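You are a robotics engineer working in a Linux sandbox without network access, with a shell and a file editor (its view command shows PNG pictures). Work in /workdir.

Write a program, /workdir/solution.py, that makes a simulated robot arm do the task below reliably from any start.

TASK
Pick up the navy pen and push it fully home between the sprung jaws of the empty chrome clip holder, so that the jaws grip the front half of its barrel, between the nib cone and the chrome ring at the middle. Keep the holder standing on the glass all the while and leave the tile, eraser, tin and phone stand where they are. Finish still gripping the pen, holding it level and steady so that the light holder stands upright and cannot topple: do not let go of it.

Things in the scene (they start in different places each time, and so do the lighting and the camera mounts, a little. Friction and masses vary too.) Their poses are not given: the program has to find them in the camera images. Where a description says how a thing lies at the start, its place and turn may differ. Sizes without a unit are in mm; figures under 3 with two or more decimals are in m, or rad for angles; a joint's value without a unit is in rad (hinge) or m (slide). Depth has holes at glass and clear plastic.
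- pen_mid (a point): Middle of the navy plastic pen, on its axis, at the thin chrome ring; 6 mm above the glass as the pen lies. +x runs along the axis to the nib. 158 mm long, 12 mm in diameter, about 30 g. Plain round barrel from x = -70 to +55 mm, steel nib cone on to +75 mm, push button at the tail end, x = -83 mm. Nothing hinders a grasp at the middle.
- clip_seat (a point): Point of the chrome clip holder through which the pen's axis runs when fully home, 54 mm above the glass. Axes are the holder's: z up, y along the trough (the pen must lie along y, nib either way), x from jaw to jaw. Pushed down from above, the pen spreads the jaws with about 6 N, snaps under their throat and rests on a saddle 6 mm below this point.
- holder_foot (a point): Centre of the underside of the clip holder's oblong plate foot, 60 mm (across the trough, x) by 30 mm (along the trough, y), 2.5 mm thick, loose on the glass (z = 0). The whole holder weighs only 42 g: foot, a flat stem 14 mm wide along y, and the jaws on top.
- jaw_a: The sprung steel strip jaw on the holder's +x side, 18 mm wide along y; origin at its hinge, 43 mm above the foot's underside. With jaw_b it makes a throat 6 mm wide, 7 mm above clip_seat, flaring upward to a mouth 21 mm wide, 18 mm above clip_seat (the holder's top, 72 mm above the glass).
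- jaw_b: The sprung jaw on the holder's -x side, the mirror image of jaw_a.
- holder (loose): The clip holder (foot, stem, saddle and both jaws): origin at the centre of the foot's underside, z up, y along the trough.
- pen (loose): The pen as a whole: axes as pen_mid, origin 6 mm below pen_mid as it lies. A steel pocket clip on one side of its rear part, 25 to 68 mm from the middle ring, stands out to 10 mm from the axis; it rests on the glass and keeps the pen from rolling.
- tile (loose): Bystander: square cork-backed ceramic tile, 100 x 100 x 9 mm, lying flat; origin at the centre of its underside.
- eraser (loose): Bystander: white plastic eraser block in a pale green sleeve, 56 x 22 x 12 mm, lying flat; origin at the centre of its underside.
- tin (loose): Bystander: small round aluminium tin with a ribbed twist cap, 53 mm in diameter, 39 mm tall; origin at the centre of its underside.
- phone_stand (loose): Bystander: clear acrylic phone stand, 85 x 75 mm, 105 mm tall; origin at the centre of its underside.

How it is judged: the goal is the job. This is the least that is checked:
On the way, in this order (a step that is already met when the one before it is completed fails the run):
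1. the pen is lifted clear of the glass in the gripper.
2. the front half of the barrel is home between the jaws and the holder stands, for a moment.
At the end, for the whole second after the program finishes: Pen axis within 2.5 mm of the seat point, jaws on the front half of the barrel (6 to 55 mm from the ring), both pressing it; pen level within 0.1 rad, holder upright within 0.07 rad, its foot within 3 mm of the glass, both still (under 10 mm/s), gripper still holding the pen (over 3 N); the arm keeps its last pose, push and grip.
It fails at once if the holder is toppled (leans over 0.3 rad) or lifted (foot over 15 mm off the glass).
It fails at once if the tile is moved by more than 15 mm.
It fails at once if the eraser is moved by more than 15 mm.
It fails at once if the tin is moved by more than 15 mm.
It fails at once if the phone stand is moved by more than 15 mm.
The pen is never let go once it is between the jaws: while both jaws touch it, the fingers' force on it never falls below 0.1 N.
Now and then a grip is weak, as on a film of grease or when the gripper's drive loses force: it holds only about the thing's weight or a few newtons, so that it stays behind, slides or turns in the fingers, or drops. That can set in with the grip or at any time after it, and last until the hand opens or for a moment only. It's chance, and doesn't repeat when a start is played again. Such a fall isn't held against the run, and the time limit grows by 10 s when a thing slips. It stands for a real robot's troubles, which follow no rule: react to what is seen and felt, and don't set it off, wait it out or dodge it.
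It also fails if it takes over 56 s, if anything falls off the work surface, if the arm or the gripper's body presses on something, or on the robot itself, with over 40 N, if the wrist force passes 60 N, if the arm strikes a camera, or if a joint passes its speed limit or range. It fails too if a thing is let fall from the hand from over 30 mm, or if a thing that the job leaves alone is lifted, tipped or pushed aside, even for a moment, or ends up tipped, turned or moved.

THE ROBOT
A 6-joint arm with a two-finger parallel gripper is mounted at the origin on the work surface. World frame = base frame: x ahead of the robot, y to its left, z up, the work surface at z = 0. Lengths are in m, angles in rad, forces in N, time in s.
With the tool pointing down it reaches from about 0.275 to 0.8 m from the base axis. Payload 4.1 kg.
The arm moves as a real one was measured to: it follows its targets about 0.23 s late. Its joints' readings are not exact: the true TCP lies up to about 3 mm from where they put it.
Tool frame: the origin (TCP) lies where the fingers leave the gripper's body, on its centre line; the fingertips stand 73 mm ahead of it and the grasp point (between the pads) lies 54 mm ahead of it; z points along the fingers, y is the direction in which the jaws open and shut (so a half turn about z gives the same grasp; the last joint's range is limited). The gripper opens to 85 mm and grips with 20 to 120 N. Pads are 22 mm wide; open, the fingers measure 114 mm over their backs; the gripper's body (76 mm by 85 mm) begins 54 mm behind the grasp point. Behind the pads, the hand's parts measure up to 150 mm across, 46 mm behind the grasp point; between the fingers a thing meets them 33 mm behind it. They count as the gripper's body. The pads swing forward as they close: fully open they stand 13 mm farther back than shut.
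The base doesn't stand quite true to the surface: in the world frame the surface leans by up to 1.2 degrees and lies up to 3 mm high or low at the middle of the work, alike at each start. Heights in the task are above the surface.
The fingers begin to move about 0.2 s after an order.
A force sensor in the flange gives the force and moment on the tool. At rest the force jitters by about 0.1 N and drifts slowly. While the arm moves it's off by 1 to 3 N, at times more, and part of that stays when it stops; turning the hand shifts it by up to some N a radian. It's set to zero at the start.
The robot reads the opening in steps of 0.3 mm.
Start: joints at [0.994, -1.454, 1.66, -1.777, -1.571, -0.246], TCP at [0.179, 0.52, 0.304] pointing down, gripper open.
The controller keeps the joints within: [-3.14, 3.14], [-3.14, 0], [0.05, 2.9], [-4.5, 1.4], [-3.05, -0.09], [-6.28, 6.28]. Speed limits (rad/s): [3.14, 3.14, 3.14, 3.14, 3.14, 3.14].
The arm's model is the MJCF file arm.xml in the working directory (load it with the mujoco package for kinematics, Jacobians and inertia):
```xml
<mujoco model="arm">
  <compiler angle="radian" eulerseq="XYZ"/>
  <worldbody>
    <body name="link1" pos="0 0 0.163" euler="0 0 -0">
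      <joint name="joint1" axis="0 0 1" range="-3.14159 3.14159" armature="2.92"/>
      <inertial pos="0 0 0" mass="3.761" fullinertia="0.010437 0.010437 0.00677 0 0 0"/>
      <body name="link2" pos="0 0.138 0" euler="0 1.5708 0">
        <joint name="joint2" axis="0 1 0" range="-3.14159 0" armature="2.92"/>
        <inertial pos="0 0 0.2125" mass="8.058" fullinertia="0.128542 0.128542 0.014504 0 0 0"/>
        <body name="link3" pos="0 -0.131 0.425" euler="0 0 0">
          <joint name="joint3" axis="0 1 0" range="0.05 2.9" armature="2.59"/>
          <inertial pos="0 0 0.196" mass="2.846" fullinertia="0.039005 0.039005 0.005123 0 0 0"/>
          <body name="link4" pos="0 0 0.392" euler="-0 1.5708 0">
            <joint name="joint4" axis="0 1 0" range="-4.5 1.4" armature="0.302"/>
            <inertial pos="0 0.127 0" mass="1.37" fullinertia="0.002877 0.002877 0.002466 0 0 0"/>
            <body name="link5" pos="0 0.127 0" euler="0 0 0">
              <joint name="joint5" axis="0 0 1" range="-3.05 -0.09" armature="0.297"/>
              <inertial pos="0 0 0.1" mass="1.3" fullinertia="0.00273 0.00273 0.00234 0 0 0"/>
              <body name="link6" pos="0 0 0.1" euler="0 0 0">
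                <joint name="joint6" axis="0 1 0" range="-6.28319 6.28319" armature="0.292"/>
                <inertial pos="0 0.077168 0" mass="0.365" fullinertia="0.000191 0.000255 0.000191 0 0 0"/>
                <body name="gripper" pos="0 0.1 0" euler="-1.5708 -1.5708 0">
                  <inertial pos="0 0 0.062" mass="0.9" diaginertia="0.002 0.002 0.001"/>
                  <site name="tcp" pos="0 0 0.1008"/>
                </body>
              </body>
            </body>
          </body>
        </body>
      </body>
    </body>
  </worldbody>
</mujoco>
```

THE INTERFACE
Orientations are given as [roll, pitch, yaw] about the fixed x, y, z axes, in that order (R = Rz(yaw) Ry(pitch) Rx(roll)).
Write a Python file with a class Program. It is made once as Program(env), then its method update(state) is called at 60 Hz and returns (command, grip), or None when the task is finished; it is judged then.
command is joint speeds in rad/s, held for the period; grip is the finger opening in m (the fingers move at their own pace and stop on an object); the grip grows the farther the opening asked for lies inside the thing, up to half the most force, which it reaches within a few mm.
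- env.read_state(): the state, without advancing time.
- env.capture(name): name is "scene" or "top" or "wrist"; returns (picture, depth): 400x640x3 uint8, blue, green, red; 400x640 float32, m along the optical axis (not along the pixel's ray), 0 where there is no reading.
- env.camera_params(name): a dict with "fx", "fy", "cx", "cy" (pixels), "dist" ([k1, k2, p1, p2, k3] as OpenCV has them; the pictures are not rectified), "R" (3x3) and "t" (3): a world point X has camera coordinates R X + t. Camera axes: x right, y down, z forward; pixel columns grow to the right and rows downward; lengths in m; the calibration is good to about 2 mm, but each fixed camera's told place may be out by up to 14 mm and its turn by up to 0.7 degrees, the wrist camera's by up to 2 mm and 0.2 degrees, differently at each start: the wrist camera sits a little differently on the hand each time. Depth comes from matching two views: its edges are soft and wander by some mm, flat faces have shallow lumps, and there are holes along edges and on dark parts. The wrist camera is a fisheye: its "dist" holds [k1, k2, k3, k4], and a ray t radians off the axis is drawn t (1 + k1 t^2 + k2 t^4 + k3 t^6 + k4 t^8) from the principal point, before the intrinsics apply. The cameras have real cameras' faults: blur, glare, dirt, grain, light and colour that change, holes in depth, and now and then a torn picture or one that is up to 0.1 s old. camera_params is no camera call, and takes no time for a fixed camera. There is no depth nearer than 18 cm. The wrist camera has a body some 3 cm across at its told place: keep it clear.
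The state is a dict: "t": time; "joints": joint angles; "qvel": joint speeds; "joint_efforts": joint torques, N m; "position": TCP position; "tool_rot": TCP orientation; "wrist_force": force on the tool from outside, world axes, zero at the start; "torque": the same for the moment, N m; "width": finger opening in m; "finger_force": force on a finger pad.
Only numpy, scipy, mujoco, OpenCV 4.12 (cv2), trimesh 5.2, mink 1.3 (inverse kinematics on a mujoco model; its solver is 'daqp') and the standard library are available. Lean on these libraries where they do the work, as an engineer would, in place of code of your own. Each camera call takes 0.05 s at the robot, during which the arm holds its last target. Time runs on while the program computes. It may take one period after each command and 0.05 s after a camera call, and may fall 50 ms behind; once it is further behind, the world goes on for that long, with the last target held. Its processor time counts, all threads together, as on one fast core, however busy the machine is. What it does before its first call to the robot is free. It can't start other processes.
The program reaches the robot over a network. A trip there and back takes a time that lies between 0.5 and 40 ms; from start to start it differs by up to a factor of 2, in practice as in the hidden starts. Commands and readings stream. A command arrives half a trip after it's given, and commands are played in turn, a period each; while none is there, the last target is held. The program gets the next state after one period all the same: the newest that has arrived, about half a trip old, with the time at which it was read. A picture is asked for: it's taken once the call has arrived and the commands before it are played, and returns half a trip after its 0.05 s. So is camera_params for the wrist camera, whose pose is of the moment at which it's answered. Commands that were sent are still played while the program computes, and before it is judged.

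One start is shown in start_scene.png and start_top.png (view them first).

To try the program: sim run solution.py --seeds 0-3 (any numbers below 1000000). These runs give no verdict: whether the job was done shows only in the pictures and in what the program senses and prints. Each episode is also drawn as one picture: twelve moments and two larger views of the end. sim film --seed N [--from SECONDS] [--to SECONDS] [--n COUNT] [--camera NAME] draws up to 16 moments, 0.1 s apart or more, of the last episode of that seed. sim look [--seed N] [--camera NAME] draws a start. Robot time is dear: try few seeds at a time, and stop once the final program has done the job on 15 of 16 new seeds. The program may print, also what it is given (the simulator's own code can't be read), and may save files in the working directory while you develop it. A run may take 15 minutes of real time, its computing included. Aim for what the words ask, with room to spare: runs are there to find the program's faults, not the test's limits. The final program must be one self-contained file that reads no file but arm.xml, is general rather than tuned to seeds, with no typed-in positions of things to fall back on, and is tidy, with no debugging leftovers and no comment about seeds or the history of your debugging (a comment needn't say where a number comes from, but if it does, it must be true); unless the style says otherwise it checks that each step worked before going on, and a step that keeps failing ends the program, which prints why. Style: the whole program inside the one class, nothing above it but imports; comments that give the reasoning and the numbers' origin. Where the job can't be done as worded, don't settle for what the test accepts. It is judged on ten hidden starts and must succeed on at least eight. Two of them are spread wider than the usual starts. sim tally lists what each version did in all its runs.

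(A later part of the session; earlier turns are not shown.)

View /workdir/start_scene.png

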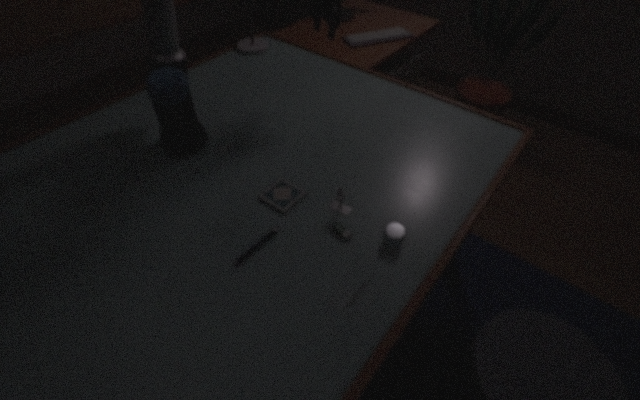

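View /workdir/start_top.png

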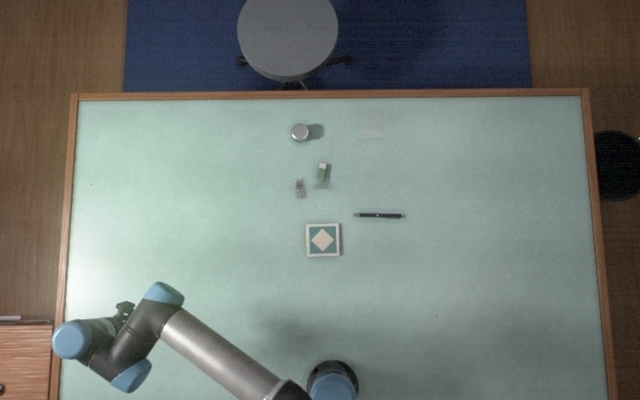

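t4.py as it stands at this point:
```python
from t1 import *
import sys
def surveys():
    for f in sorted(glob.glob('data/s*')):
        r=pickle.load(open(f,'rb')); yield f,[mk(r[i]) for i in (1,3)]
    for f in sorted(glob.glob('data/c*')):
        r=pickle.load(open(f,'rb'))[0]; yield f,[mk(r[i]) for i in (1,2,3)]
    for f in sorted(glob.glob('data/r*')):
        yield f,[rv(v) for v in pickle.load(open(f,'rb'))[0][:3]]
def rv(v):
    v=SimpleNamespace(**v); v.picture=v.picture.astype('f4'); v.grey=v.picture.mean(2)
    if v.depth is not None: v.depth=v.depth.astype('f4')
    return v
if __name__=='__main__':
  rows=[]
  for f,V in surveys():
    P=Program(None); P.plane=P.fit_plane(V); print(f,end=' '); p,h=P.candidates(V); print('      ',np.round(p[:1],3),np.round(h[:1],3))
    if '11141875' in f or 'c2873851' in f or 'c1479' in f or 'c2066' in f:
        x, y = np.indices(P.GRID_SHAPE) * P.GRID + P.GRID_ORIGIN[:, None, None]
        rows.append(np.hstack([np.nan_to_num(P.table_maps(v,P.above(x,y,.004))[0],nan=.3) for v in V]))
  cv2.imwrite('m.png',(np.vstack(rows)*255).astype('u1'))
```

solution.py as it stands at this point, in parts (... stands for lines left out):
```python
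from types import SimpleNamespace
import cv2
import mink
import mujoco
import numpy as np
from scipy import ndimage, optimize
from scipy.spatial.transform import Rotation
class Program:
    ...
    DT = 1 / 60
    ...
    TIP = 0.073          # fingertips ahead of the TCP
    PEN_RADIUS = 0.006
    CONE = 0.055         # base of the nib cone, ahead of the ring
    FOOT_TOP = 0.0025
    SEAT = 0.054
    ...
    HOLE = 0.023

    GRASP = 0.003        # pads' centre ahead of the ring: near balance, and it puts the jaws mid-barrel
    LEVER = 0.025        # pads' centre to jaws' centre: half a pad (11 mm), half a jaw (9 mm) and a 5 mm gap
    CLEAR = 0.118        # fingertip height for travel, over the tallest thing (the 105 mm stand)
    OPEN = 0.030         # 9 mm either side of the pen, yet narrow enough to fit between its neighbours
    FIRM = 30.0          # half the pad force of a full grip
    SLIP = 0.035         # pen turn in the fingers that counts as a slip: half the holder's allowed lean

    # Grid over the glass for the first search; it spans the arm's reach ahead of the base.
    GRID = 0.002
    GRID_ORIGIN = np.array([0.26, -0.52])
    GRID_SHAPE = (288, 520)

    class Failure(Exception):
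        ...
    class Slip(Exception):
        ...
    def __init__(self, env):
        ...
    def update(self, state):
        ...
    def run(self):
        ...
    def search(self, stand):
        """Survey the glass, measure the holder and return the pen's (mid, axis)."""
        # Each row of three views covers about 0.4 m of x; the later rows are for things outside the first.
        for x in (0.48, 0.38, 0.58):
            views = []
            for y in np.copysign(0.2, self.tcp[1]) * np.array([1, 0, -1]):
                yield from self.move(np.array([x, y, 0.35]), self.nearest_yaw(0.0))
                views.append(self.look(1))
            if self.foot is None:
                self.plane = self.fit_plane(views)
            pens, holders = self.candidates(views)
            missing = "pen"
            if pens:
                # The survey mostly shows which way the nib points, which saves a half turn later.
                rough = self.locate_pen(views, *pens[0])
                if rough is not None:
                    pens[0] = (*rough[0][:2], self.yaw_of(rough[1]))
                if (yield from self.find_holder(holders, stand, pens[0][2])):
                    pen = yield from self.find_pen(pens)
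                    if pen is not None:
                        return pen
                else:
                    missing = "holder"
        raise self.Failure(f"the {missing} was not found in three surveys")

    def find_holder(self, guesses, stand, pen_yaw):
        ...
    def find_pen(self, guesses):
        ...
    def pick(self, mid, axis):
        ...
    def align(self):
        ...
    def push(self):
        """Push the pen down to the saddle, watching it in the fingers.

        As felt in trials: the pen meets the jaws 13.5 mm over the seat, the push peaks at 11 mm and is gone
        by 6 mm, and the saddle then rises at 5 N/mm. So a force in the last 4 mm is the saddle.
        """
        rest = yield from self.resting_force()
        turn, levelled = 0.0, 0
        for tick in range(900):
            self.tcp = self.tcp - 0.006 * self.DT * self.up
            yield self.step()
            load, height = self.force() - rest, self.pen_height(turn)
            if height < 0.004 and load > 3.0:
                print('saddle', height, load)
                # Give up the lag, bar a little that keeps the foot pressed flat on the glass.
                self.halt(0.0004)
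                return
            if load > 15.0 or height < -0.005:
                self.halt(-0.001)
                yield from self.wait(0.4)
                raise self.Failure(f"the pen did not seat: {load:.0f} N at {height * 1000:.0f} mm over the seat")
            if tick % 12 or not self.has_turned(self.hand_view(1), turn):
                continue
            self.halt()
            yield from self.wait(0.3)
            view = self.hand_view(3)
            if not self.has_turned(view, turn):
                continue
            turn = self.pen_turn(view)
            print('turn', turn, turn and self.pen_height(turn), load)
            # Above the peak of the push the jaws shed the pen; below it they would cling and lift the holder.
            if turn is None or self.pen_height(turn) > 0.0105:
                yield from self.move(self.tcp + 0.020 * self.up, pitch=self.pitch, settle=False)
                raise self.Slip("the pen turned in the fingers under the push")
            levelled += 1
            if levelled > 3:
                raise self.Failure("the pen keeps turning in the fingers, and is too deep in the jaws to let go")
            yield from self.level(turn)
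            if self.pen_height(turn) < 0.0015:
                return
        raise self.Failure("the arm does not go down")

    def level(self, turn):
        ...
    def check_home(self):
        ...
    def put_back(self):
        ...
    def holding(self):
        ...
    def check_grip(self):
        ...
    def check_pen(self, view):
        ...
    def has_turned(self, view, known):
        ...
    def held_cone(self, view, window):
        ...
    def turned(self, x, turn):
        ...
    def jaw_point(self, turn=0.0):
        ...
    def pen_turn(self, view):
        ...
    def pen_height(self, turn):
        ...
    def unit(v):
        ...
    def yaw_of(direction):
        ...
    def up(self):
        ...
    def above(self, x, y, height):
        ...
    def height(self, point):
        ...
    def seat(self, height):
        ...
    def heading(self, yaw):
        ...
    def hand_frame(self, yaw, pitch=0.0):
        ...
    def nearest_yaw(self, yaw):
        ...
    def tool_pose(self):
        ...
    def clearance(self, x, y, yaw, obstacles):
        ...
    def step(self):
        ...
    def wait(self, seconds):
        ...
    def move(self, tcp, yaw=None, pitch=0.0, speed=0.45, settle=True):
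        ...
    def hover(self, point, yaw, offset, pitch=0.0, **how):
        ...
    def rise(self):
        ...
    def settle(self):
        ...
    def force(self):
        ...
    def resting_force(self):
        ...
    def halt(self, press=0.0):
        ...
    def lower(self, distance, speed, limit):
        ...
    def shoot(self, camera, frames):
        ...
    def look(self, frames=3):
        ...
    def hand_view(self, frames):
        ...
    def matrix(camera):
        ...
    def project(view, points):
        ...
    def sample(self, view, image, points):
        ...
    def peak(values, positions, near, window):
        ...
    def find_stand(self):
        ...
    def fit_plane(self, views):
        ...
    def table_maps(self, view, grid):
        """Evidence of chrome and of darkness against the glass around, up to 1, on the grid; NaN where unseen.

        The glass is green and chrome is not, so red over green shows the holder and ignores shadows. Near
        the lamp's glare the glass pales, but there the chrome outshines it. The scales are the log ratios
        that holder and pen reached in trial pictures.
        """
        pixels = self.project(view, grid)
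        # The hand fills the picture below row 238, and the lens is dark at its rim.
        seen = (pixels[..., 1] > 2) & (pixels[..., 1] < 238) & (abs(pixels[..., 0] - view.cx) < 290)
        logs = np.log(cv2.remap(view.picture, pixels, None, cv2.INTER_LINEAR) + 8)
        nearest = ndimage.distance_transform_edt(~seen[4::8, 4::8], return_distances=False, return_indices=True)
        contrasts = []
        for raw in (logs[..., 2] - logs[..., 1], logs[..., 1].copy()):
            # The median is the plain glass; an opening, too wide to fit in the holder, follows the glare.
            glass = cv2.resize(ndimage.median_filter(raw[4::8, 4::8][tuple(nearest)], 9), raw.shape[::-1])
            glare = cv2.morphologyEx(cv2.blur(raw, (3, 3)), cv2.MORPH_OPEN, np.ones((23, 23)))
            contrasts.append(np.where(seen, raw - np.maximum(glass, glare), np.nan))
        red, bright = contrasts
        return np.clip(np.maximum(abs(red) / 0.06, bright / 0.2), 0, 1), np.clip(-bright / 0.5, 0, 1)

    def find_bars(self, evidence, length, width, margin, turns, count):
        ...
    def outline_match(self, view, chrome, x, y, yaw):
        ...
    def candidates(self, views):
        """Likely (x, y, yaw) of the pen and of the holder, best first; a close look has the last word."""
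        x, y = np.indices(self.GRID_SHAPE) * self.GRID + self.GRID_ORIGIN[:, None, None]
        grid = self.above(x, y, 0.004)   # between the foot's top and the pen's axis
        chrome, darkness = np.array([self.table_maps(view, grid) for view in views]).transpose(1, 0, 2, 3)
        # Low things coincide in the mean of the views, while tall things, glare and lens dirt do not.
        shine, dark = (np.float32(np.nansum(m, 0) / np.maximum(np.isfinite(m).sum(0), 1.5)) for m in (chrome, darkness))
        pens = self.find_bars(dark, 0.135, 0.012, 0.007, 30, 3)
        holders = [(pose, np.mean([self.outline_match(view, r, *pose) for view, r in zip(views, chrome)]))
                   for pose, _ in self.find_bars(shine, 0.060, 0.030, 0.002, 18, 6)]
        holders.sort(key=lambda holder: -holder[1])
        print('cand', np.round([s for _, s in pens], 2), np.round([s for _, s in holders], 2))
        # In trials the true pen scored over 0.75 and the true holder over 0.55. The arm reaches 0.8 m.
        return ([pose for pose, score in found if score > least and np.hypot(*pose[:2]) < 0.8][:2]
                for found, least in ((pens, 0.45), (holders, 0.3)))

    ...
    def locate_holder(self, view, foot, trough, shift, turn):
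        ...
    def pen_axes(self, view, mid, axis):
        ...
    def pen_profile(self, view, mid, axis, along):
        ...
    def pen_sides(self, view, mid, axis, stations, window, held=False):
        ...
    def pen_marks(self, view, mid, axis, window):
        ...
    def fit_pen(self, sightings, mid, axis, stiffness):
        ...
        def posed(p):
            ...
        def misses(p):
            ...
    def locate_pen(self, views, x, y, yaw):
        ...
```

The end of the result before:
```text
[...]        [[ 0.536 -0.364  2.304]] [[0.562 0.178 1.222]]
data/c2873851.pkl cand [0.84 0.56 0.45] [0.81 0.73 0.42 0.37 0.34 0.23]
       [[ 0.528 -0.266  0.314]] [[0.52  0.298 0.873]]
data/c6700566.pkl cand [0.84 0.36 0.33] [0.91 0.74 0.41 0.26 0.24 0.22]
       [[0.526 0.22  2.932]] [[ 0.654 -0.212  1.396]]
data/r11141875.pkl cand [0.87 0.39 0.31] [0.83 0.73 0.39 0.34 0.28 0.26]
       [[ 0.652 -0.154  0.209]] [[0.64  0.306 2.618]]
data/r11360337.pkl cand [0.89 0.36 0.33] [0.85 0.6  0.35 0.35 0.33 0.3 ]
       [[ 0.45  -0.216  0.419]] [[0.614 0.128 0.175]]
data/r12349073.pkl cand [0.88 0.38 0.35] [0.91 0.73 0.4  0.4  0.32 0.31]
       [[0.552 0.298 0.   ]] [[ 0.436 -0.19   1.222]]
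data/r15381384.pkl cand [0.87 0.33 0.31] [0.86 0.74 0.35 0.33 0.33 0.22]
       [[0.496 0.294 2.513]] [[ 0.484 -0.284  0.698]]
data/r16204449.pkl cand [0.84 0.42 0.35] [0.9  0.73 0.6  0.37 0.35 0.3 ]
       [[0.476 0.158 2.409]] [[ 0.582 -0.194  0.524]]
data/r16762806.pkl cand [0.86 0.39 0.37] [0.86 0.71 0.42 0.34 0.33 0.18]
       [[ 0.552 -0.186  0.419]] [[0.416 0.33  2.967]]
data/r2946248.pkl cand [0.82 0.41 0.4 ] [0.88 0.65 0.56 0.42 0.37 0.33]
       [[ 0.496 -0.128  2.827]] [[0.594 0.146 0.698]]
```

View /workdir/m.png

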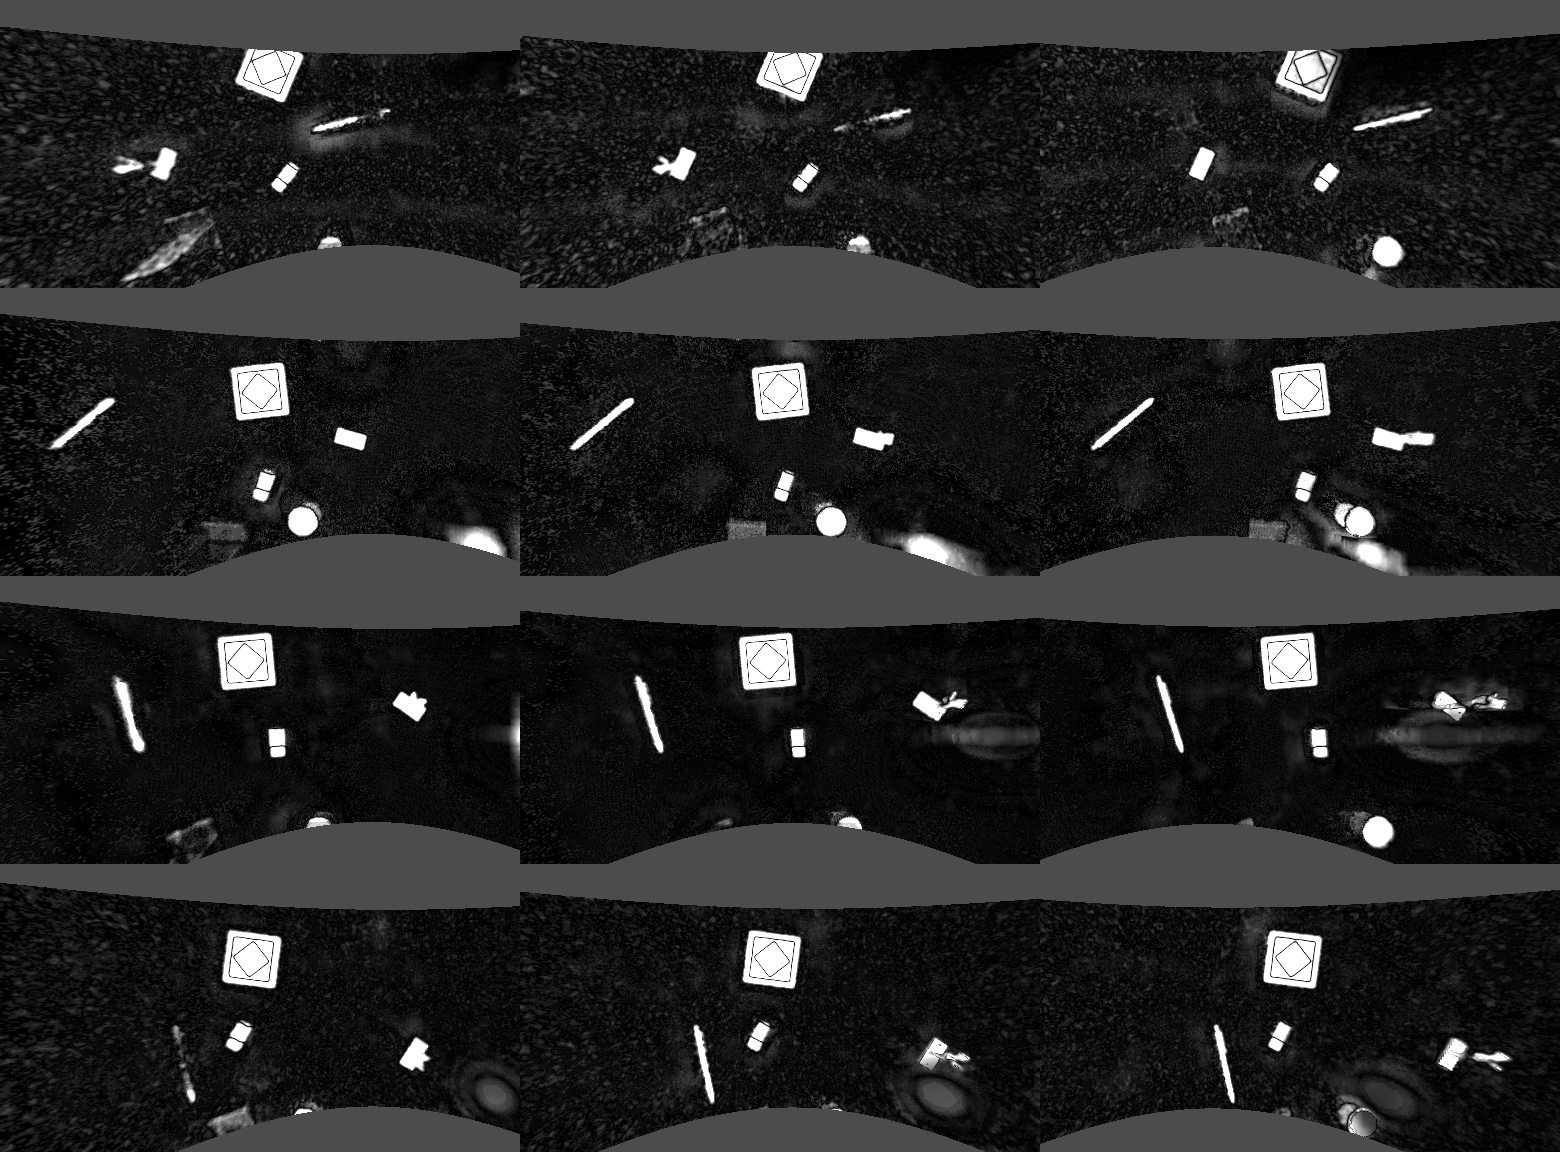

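```bash
cd /workdir; python - <<'E'
s=open('solution.py').read()
s=s.replace('''        return np.clip(np.maximum(abs(red) / 0.06, bright / 0.2), 0, 1), np.clip(-bright / 0.5, 0, 1)
''','''        # What is clearly greener than the glass, as the eraser's sleeve is, counts against chrome.
        chrome = np.where(red < -0.06, -1.0, np.clip(np.maximum(red / 0.06, bright / 0.2), 0, 1))
        return chrome, np.clip(-bright / 0.5, 0, 1)
''').replace("self.find_bars(shine,","self.find_bars(abs(shine),").replace("for x in (0.48, 0.38, 0.58)","for x in (0.49, 0.39, 0.59)").replace("y, 0.35]","y, 0.38]")
s=s.replace('''    SLIP = 0.035         # pen turn in the fingers that counts as a slip: half the holder's allowed lean
''','''    SLIP = 0.045         # pen turn in the fingers that counts as a slip; the pads give 0.02 under the push
''').replace("self.halt(0.0004)","self.halt(0.0002)")
open('solution.py','w').write(s)
E
python t4.py | grep cand;cat solution.py devtail.py > dev.py; sim run dev.py --seeds 18-25 | grep -v drawn
```

```text
data/s2150806.pkl cand [0.83 0.59 0.51] [ 0.75  0.4   0.35  0.11  0.07 -0.15]
data/s2150807.pkl cand [0.81 0.42 0.31] [ 0.93  0.23  0.08  0.   -0.05 -0.07]
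data/s2150808.pkl cand [0.83 0.32 0.32] [ 0.91  0.38  0.2   0.   -0.03 -0.12]
data/s2150884.pkl cand [0.84 0.52 0.38] [ 0.91  0.38  0.1   0.07 -0.01 -0.13]
data/s2150886.pkl cand [0.78 0.56 0.32] [ 0.86  0.27  0.18  0.18  0.02 -0.13]
data/s2150890.pkl cand [0.87 0.37 0.35] [ 0.83  0.41  0.01 -0.01 -0.07 -0.12]
data/s2150958.pkl cand [0.92 0.44 0.39] [ 0.91  0.49  0.04 -0.02 -0.05 -0.12]
data/s2150971.pkl cand [0.91 0.39 0.37] [ 0.9   0.52  0.48 -0.01 -0.05 -0.14]
data/c10116415.pkl cand [0.87 0.44 0.43] [ 0.85  0.22  0.05  0.01 -0.02 -0.13]
data/c14793614.pkl cand [0.77 0.46 0.3 ] [ 0.84  0.42  0.34  0.05 -0.01 -0.1 ]
data/c206633.pkl cand [0.84 0.48 0.39] [ 0.91  0.38  0.02  0.01  0.01 -0.12]
data/c2873851.pkl cand [0.84 0.56 0.45] [ 0.76  0.41  0.39  0.15  0.03 -0.13]
data/c6700566.pkl cand [0.84 0.36 0.33] [ 0.91  0.24 -0.02 -0.04 -0.06 -0.11]
data/r11141875.pkl cand [0.87 0.39 0.31] [ 0.84  0.03  0.02  0.   -0.02 -0.11]
data/r11360337.pkl cand [0.89 0.36 0.33] [ 0.85  0.01 -0.01 -0.03 -0.04 -0.19]
data/r12349073.pkl cand [0.88 0.38 0.35] [ 0.9   0.47  0.4  -0.04 -0.1  -0.12]
data/r15381384.pkl cand [0.87 0.33 0.31] [0.86 0.4  0.25 0.15 0.15 0.05]
data/r16204449.pkl cand [0.84 0.42 0.35] [ 0.89  0.48  0.08  0.    0.   -0.12]
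data/r16762806.pkl cand [0.86 0.39 0.37] [ 0.86  0.21  0.01  0.   -0.04 -0.19]
data/r2946248.pkl cand [0.82 0.41 0.4 ] [ 0.89  0.48  0.02 -0.   -0.02 -0.14]
seed 18: ran (29.95 s, 0.42 s of it while the program computed)
  peaks (forces smoothed over 0.04 s; joint_speed as a share of its limit): {'wrist_N': 10.99, 'joint_speed': 0.73}
  printed:
    TAG 2589612
    cand [0.78 0.35 0.34] [0.87 0.45 0.06 0.03 0.03 0.02]
    pen [0.38 0.72] 18 6 26 [ 0.6079 -0.2485  0.0056] 0.00675191561914721 0.01146711274969856
    pen [1.31 0.73] 22 4 18 [ 0.6098 -0.2486  0.0071] 0.008279320598256399 -0.01848335244807581
    saddle 0.0009300803184022305 4.533120893907983
    home 0.008000000000000174 0.00018879089572543034 [0.0002 0.0003 0.0003] 0.0020742816624652605 0.001172755895029611
    Pen home at 28.1 s, held with 61 N
    turns [0.004, -0.006, -0.008, -0.006, -0.01, -0.006, -0.002, 0.004, 0.008, 0.004, 0.0, -0.004, -0.004, -0.008, -0.008, -0.012, -0.01, 0.002, 0.008] held [-0.0018 -0.0007  0.0645]
seed 19: ran (29.42 s, 0.35 s of it while the program computed)
  peaks (forces smoothed over 0.04 s; joint_speed as a share of its limit): {'wrist_N': 22.08, 'joint_speed': 0.71}
  printed:
    TAG 14643239
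    cand [0.89 0.37 0.37] [ 0.74  0.43  0.04 -0.03 -0.03 -0.15]
    pen [0.96 1.61] 25 6 27 [ 0.4153 -0.2823  0.0025] 0.007877656993813178 0.0018632276396549426
    pen [1.61 0.98] 22 4 18 [ 0.417  -0.2864  0.0036] 0.007793608534164418 -0.020244941489462955
    saddle 0.0005933887327188701 3.034516511222649
    home -0.003999999999999837 5.934634751083325e-05 [ 0.     -0.0001  0.0006] 0.0013420228920895116 0.0004872589982269004
    Pen home at 27.6 s, held with 61 N
    turns [0.006, -0.002, -0.006, -0.012, -0.006, -0.006, -0.006, -0.002, 0.004, 0.006, 0.0, 0.0, -0.004, -0.012, -0.008, -0.012, -0.012, -0.014, -0.004] held [-0.0026 -0.0019  0.0662]
seed 20: ran (28.36 s, 0.4 s of it while the program computed)
  peaks (forces smoothed over 0.04 s; joint_speed as a share of its limit): {'wrist_N': 14.84, 'joint_speed': 0.64}
  printed:
    TAG 1566027
    cand [0.9  0.56 0.41] [ 0.72  0.48  0.03 -0.02 -0.04 -0.14]
    pen [1.21 0.86] 24 6 27 [ 0.445  -0.2865  0.0044] 0.007946584230186458 0.1350239345634952
    pen [2.06 0.98] 22 4 18 [ 0.4431 -0.2911  0.0043] 0.007945752538065122 -0.028364715802575737
    saddle 0.0003619675201919214 3.2493237828666057
    home 0.010000000000000175 9.414405040054912e-05 [ 0.0003 -0.     -0.0002] 0.009431463613418956 0.0006016839567404281
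    Pen home at 26.5 s, held with 61 N
    turns [0.004, 0.0, 0.0, -0.002, 0.0, 0.0, 0.002, 0.012, 0.014, 0.012, 0.01, 0.01, 0.0, 0.002, 0.0, -0.002, -0.002, 0.0, 0.01] held [-0.0026 -0.001   0.0657]
seed 21: ran (28.69 s, 0.45 s of it while the program computed)
  peaks (forces smoothed over 0.04 s; joint_speed as a share of its limit): {'wrist_N': 11.72, 'joint_speed': 0.7}
  printed:
    TAG 11396220
    cand [0.91 0.4  0.33] [ 0.9   0.51  0.12  0.05  0.04 -0.  ]
    pen [1.64 1.05] 28 6 27 [0.6254 0.2289 0.015 ] 0.007287558435446609 0.0071390910199137314
    pen [1.86 0.86] 22 4 18 [0.6244 0.2278 0.0152] 0.007035831607644885 -0.01922992465080371
    saddle 0.0006183486999764736 3.006822079504139
    home 0.012000000000000177 0.0001497610719174182 [0.0002 0.0001 0.    ] 0.002016447271182553 0.0008934995203403346
    Pen home at 26.7 s, held with 61 N
    turns [0.002, 0.004, 0.002, 0.002, 0.004, 0.006, 0.01, 0.012, 0.014, 0.014, 0.014, 0.008, 0.006, 0.004, 0.0, 0.002, 0.002, 0.0, 0.012] held [-0.0028 -0.001   0.0657]
seed 22: ran (28.72 s, 0.6 s of it while the program computed)
  peaks (forces smoothed over 0.04 s; joint_speed as a share of its limit): {'wrist_N': 17.69, 'joint_speed': 0.65}
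  printed:
    TAG 1362558
    cand [0.9  0.47 0.38] [ 0.85  0.47  0.1   0.05 -0.04 -0.12]
    pen [2.19 1.13] 33 6 27 [ 0.5464 -0.1471  0.0045] 0.0034507202504110712 0.008281446700227147
    pen [1.67 0.83] 22 4 18 [ 0.5472 -0.1497  0.0061] 0.0073208662400944665 -0.021098548068312968
    saddle 0.0002768442722359071 3.23758548405003
    home 0.010000000000000175 -8.944203410297662e-05 [ 0.0001 -0.0002 -0.0001] 0.005940136784577499 0.0005187555003805577
    Pen home at 26.8 s, held with 61 N
    turns [0.004, 0.002, 0.004, 0.002, 0.004, 0.002, 0.002, 0.01, 0.012, 0.012, 0.008, 0.008, 0.004, 0.002, 0.0, 0.002, 0.002, 0.002, 0.01] held [-0.0031 -0.0008  0.067 ]
seed 23: ran (56.83 s, 0.63 s of it while the program computed)
  peaks (forces smoothed over 0.04 s; joint_speed as a share of its limit): {'wrist_N': 13.02, 'joint_speed': 0.71}
  printed:
    TAG 14272495
    cand [0.9  0.31 0.3 ] [ 0.9   0.56  0.37  0.27 -0.21 -0.27]
    pen [0.51 0.99] 33 6 27 [0.6266 0.3088 0.0171] 0.008321610973593779 -0.005239159174668933
    pen [1.47 0.78] 22 4 18 [0.6282 0.309  0.0177] 0.006927283386630168 -0.02932264544080558
    At 16.1 s the grip is weak; taking the pen afresh
    pen [1.53 0.79] 22 4 18 [0.6287 0.3092 0.0177] 0.006911281209697187 -0.0224770990136849
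    At 29.9 s the pen has shifted in the fingers; taking the pen afresh
    pen [1.49 0.8 ] 22 4 18 [0.6299 0.3099 0.0177] 0.006948063450841167 -0.02393951840412935
    saddle 0.00048500543117808303 3.085120580066228
    home 0.014000000000000179 0.00011147215607020458 [ 0.0001  0.0001 -0.0002] 0.005338571602340414 0.0008530662792318501
    Pen home at 54.9 s, held with 61 N
    turns [0.0, 0.066, 0.0, 0.002, 0.002, 0.002, 0.002, 0.002, 0.01, 0.012, 0.016, 0.016, 0.014, 0.01, 0.006, 0.002, 0.002, 0.0, 0.0, 0.0, 0.014] held [-0.0019 -0.0008  0.0649]
seed 24: ran (29.93 s, 0.53 s of it while the program computed)
  peaks (forces smoothed over 0.04 s; joint_speed as a share of its limit): {'wrist_N': 12.75, 'joint_speed': 0.71}
  printed:
    TAG 12150734
    cand [0.89 0.31 0.31] [ 0.6   0.36  0.33 -0.09 -0.14 -0.25]
    pen [0.87 1.77] 33 6 27 [ 0.5729 -0.2633  0.0004] 0.005640461030834346 -0.0008324556081281994
    pen [1.65 0.85] 22 4 18 [ 0.5746 -0.2669  0.0039] 0.006757373589992066 -0.025489914728515983
    Failed at 28.6 s: the pen did not seat: 0 N at -5 mm over the seat
    turns [0.004, -0.006, -0.006, -0.006, -0.006, -0.006, -0.006, -0.006, -0.008, -0.008, -0.008, -0.006, -0.008, -0.008, -0.006, -0.006, -0.006, -0.006, -0.006, -0.006, -0.006, -0.006, -0.006] held [-0.0023 -0.0026  0.0673]
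seed 25: ran (29.55 s, 0.48 s of it while the program computed)
  peaks (forces smoothed over 0.04 s; joint_speed as a share of its limit): {'wrist_N': 26.73, 'joint_speed': 0.71}
  printed:
    TAG 3055627
    cand [0.89 0.41 0.32] [ 0.88  0.45  0.36  0.24  0.02 -0.12]
    pen [0.99 1.68] 33 6 27 [0.4159 0.2206 0.0146] 0.006729261810417674 -0.005432443334876277
    pen [1.49 0.82] 22 4 18 [0.4188 0.2159 0.0137] 0.004959973637723823 -0.020061669849047146
    saddle 0.0010532103015382353 4.886440774093738
    home 0.024000000000000188 -0.00022722089403944657 [ 0.     -0.0004  0.0001] 0.006362991531602358 0.0017353408223220552
    Pen home at 27.7 s, held with 61 N
    turns [0.004, 0.012, 0.012, 0.012, 0.012, 0.012, 0.02, 0.024, 0.024, 0.024, 0.018, 0.016, 0.012, 0.01, 0.01, 0.01, 0.01, 0.024, 0.024] held [-0.0024 -0.0024  0.0656]
8 run
```

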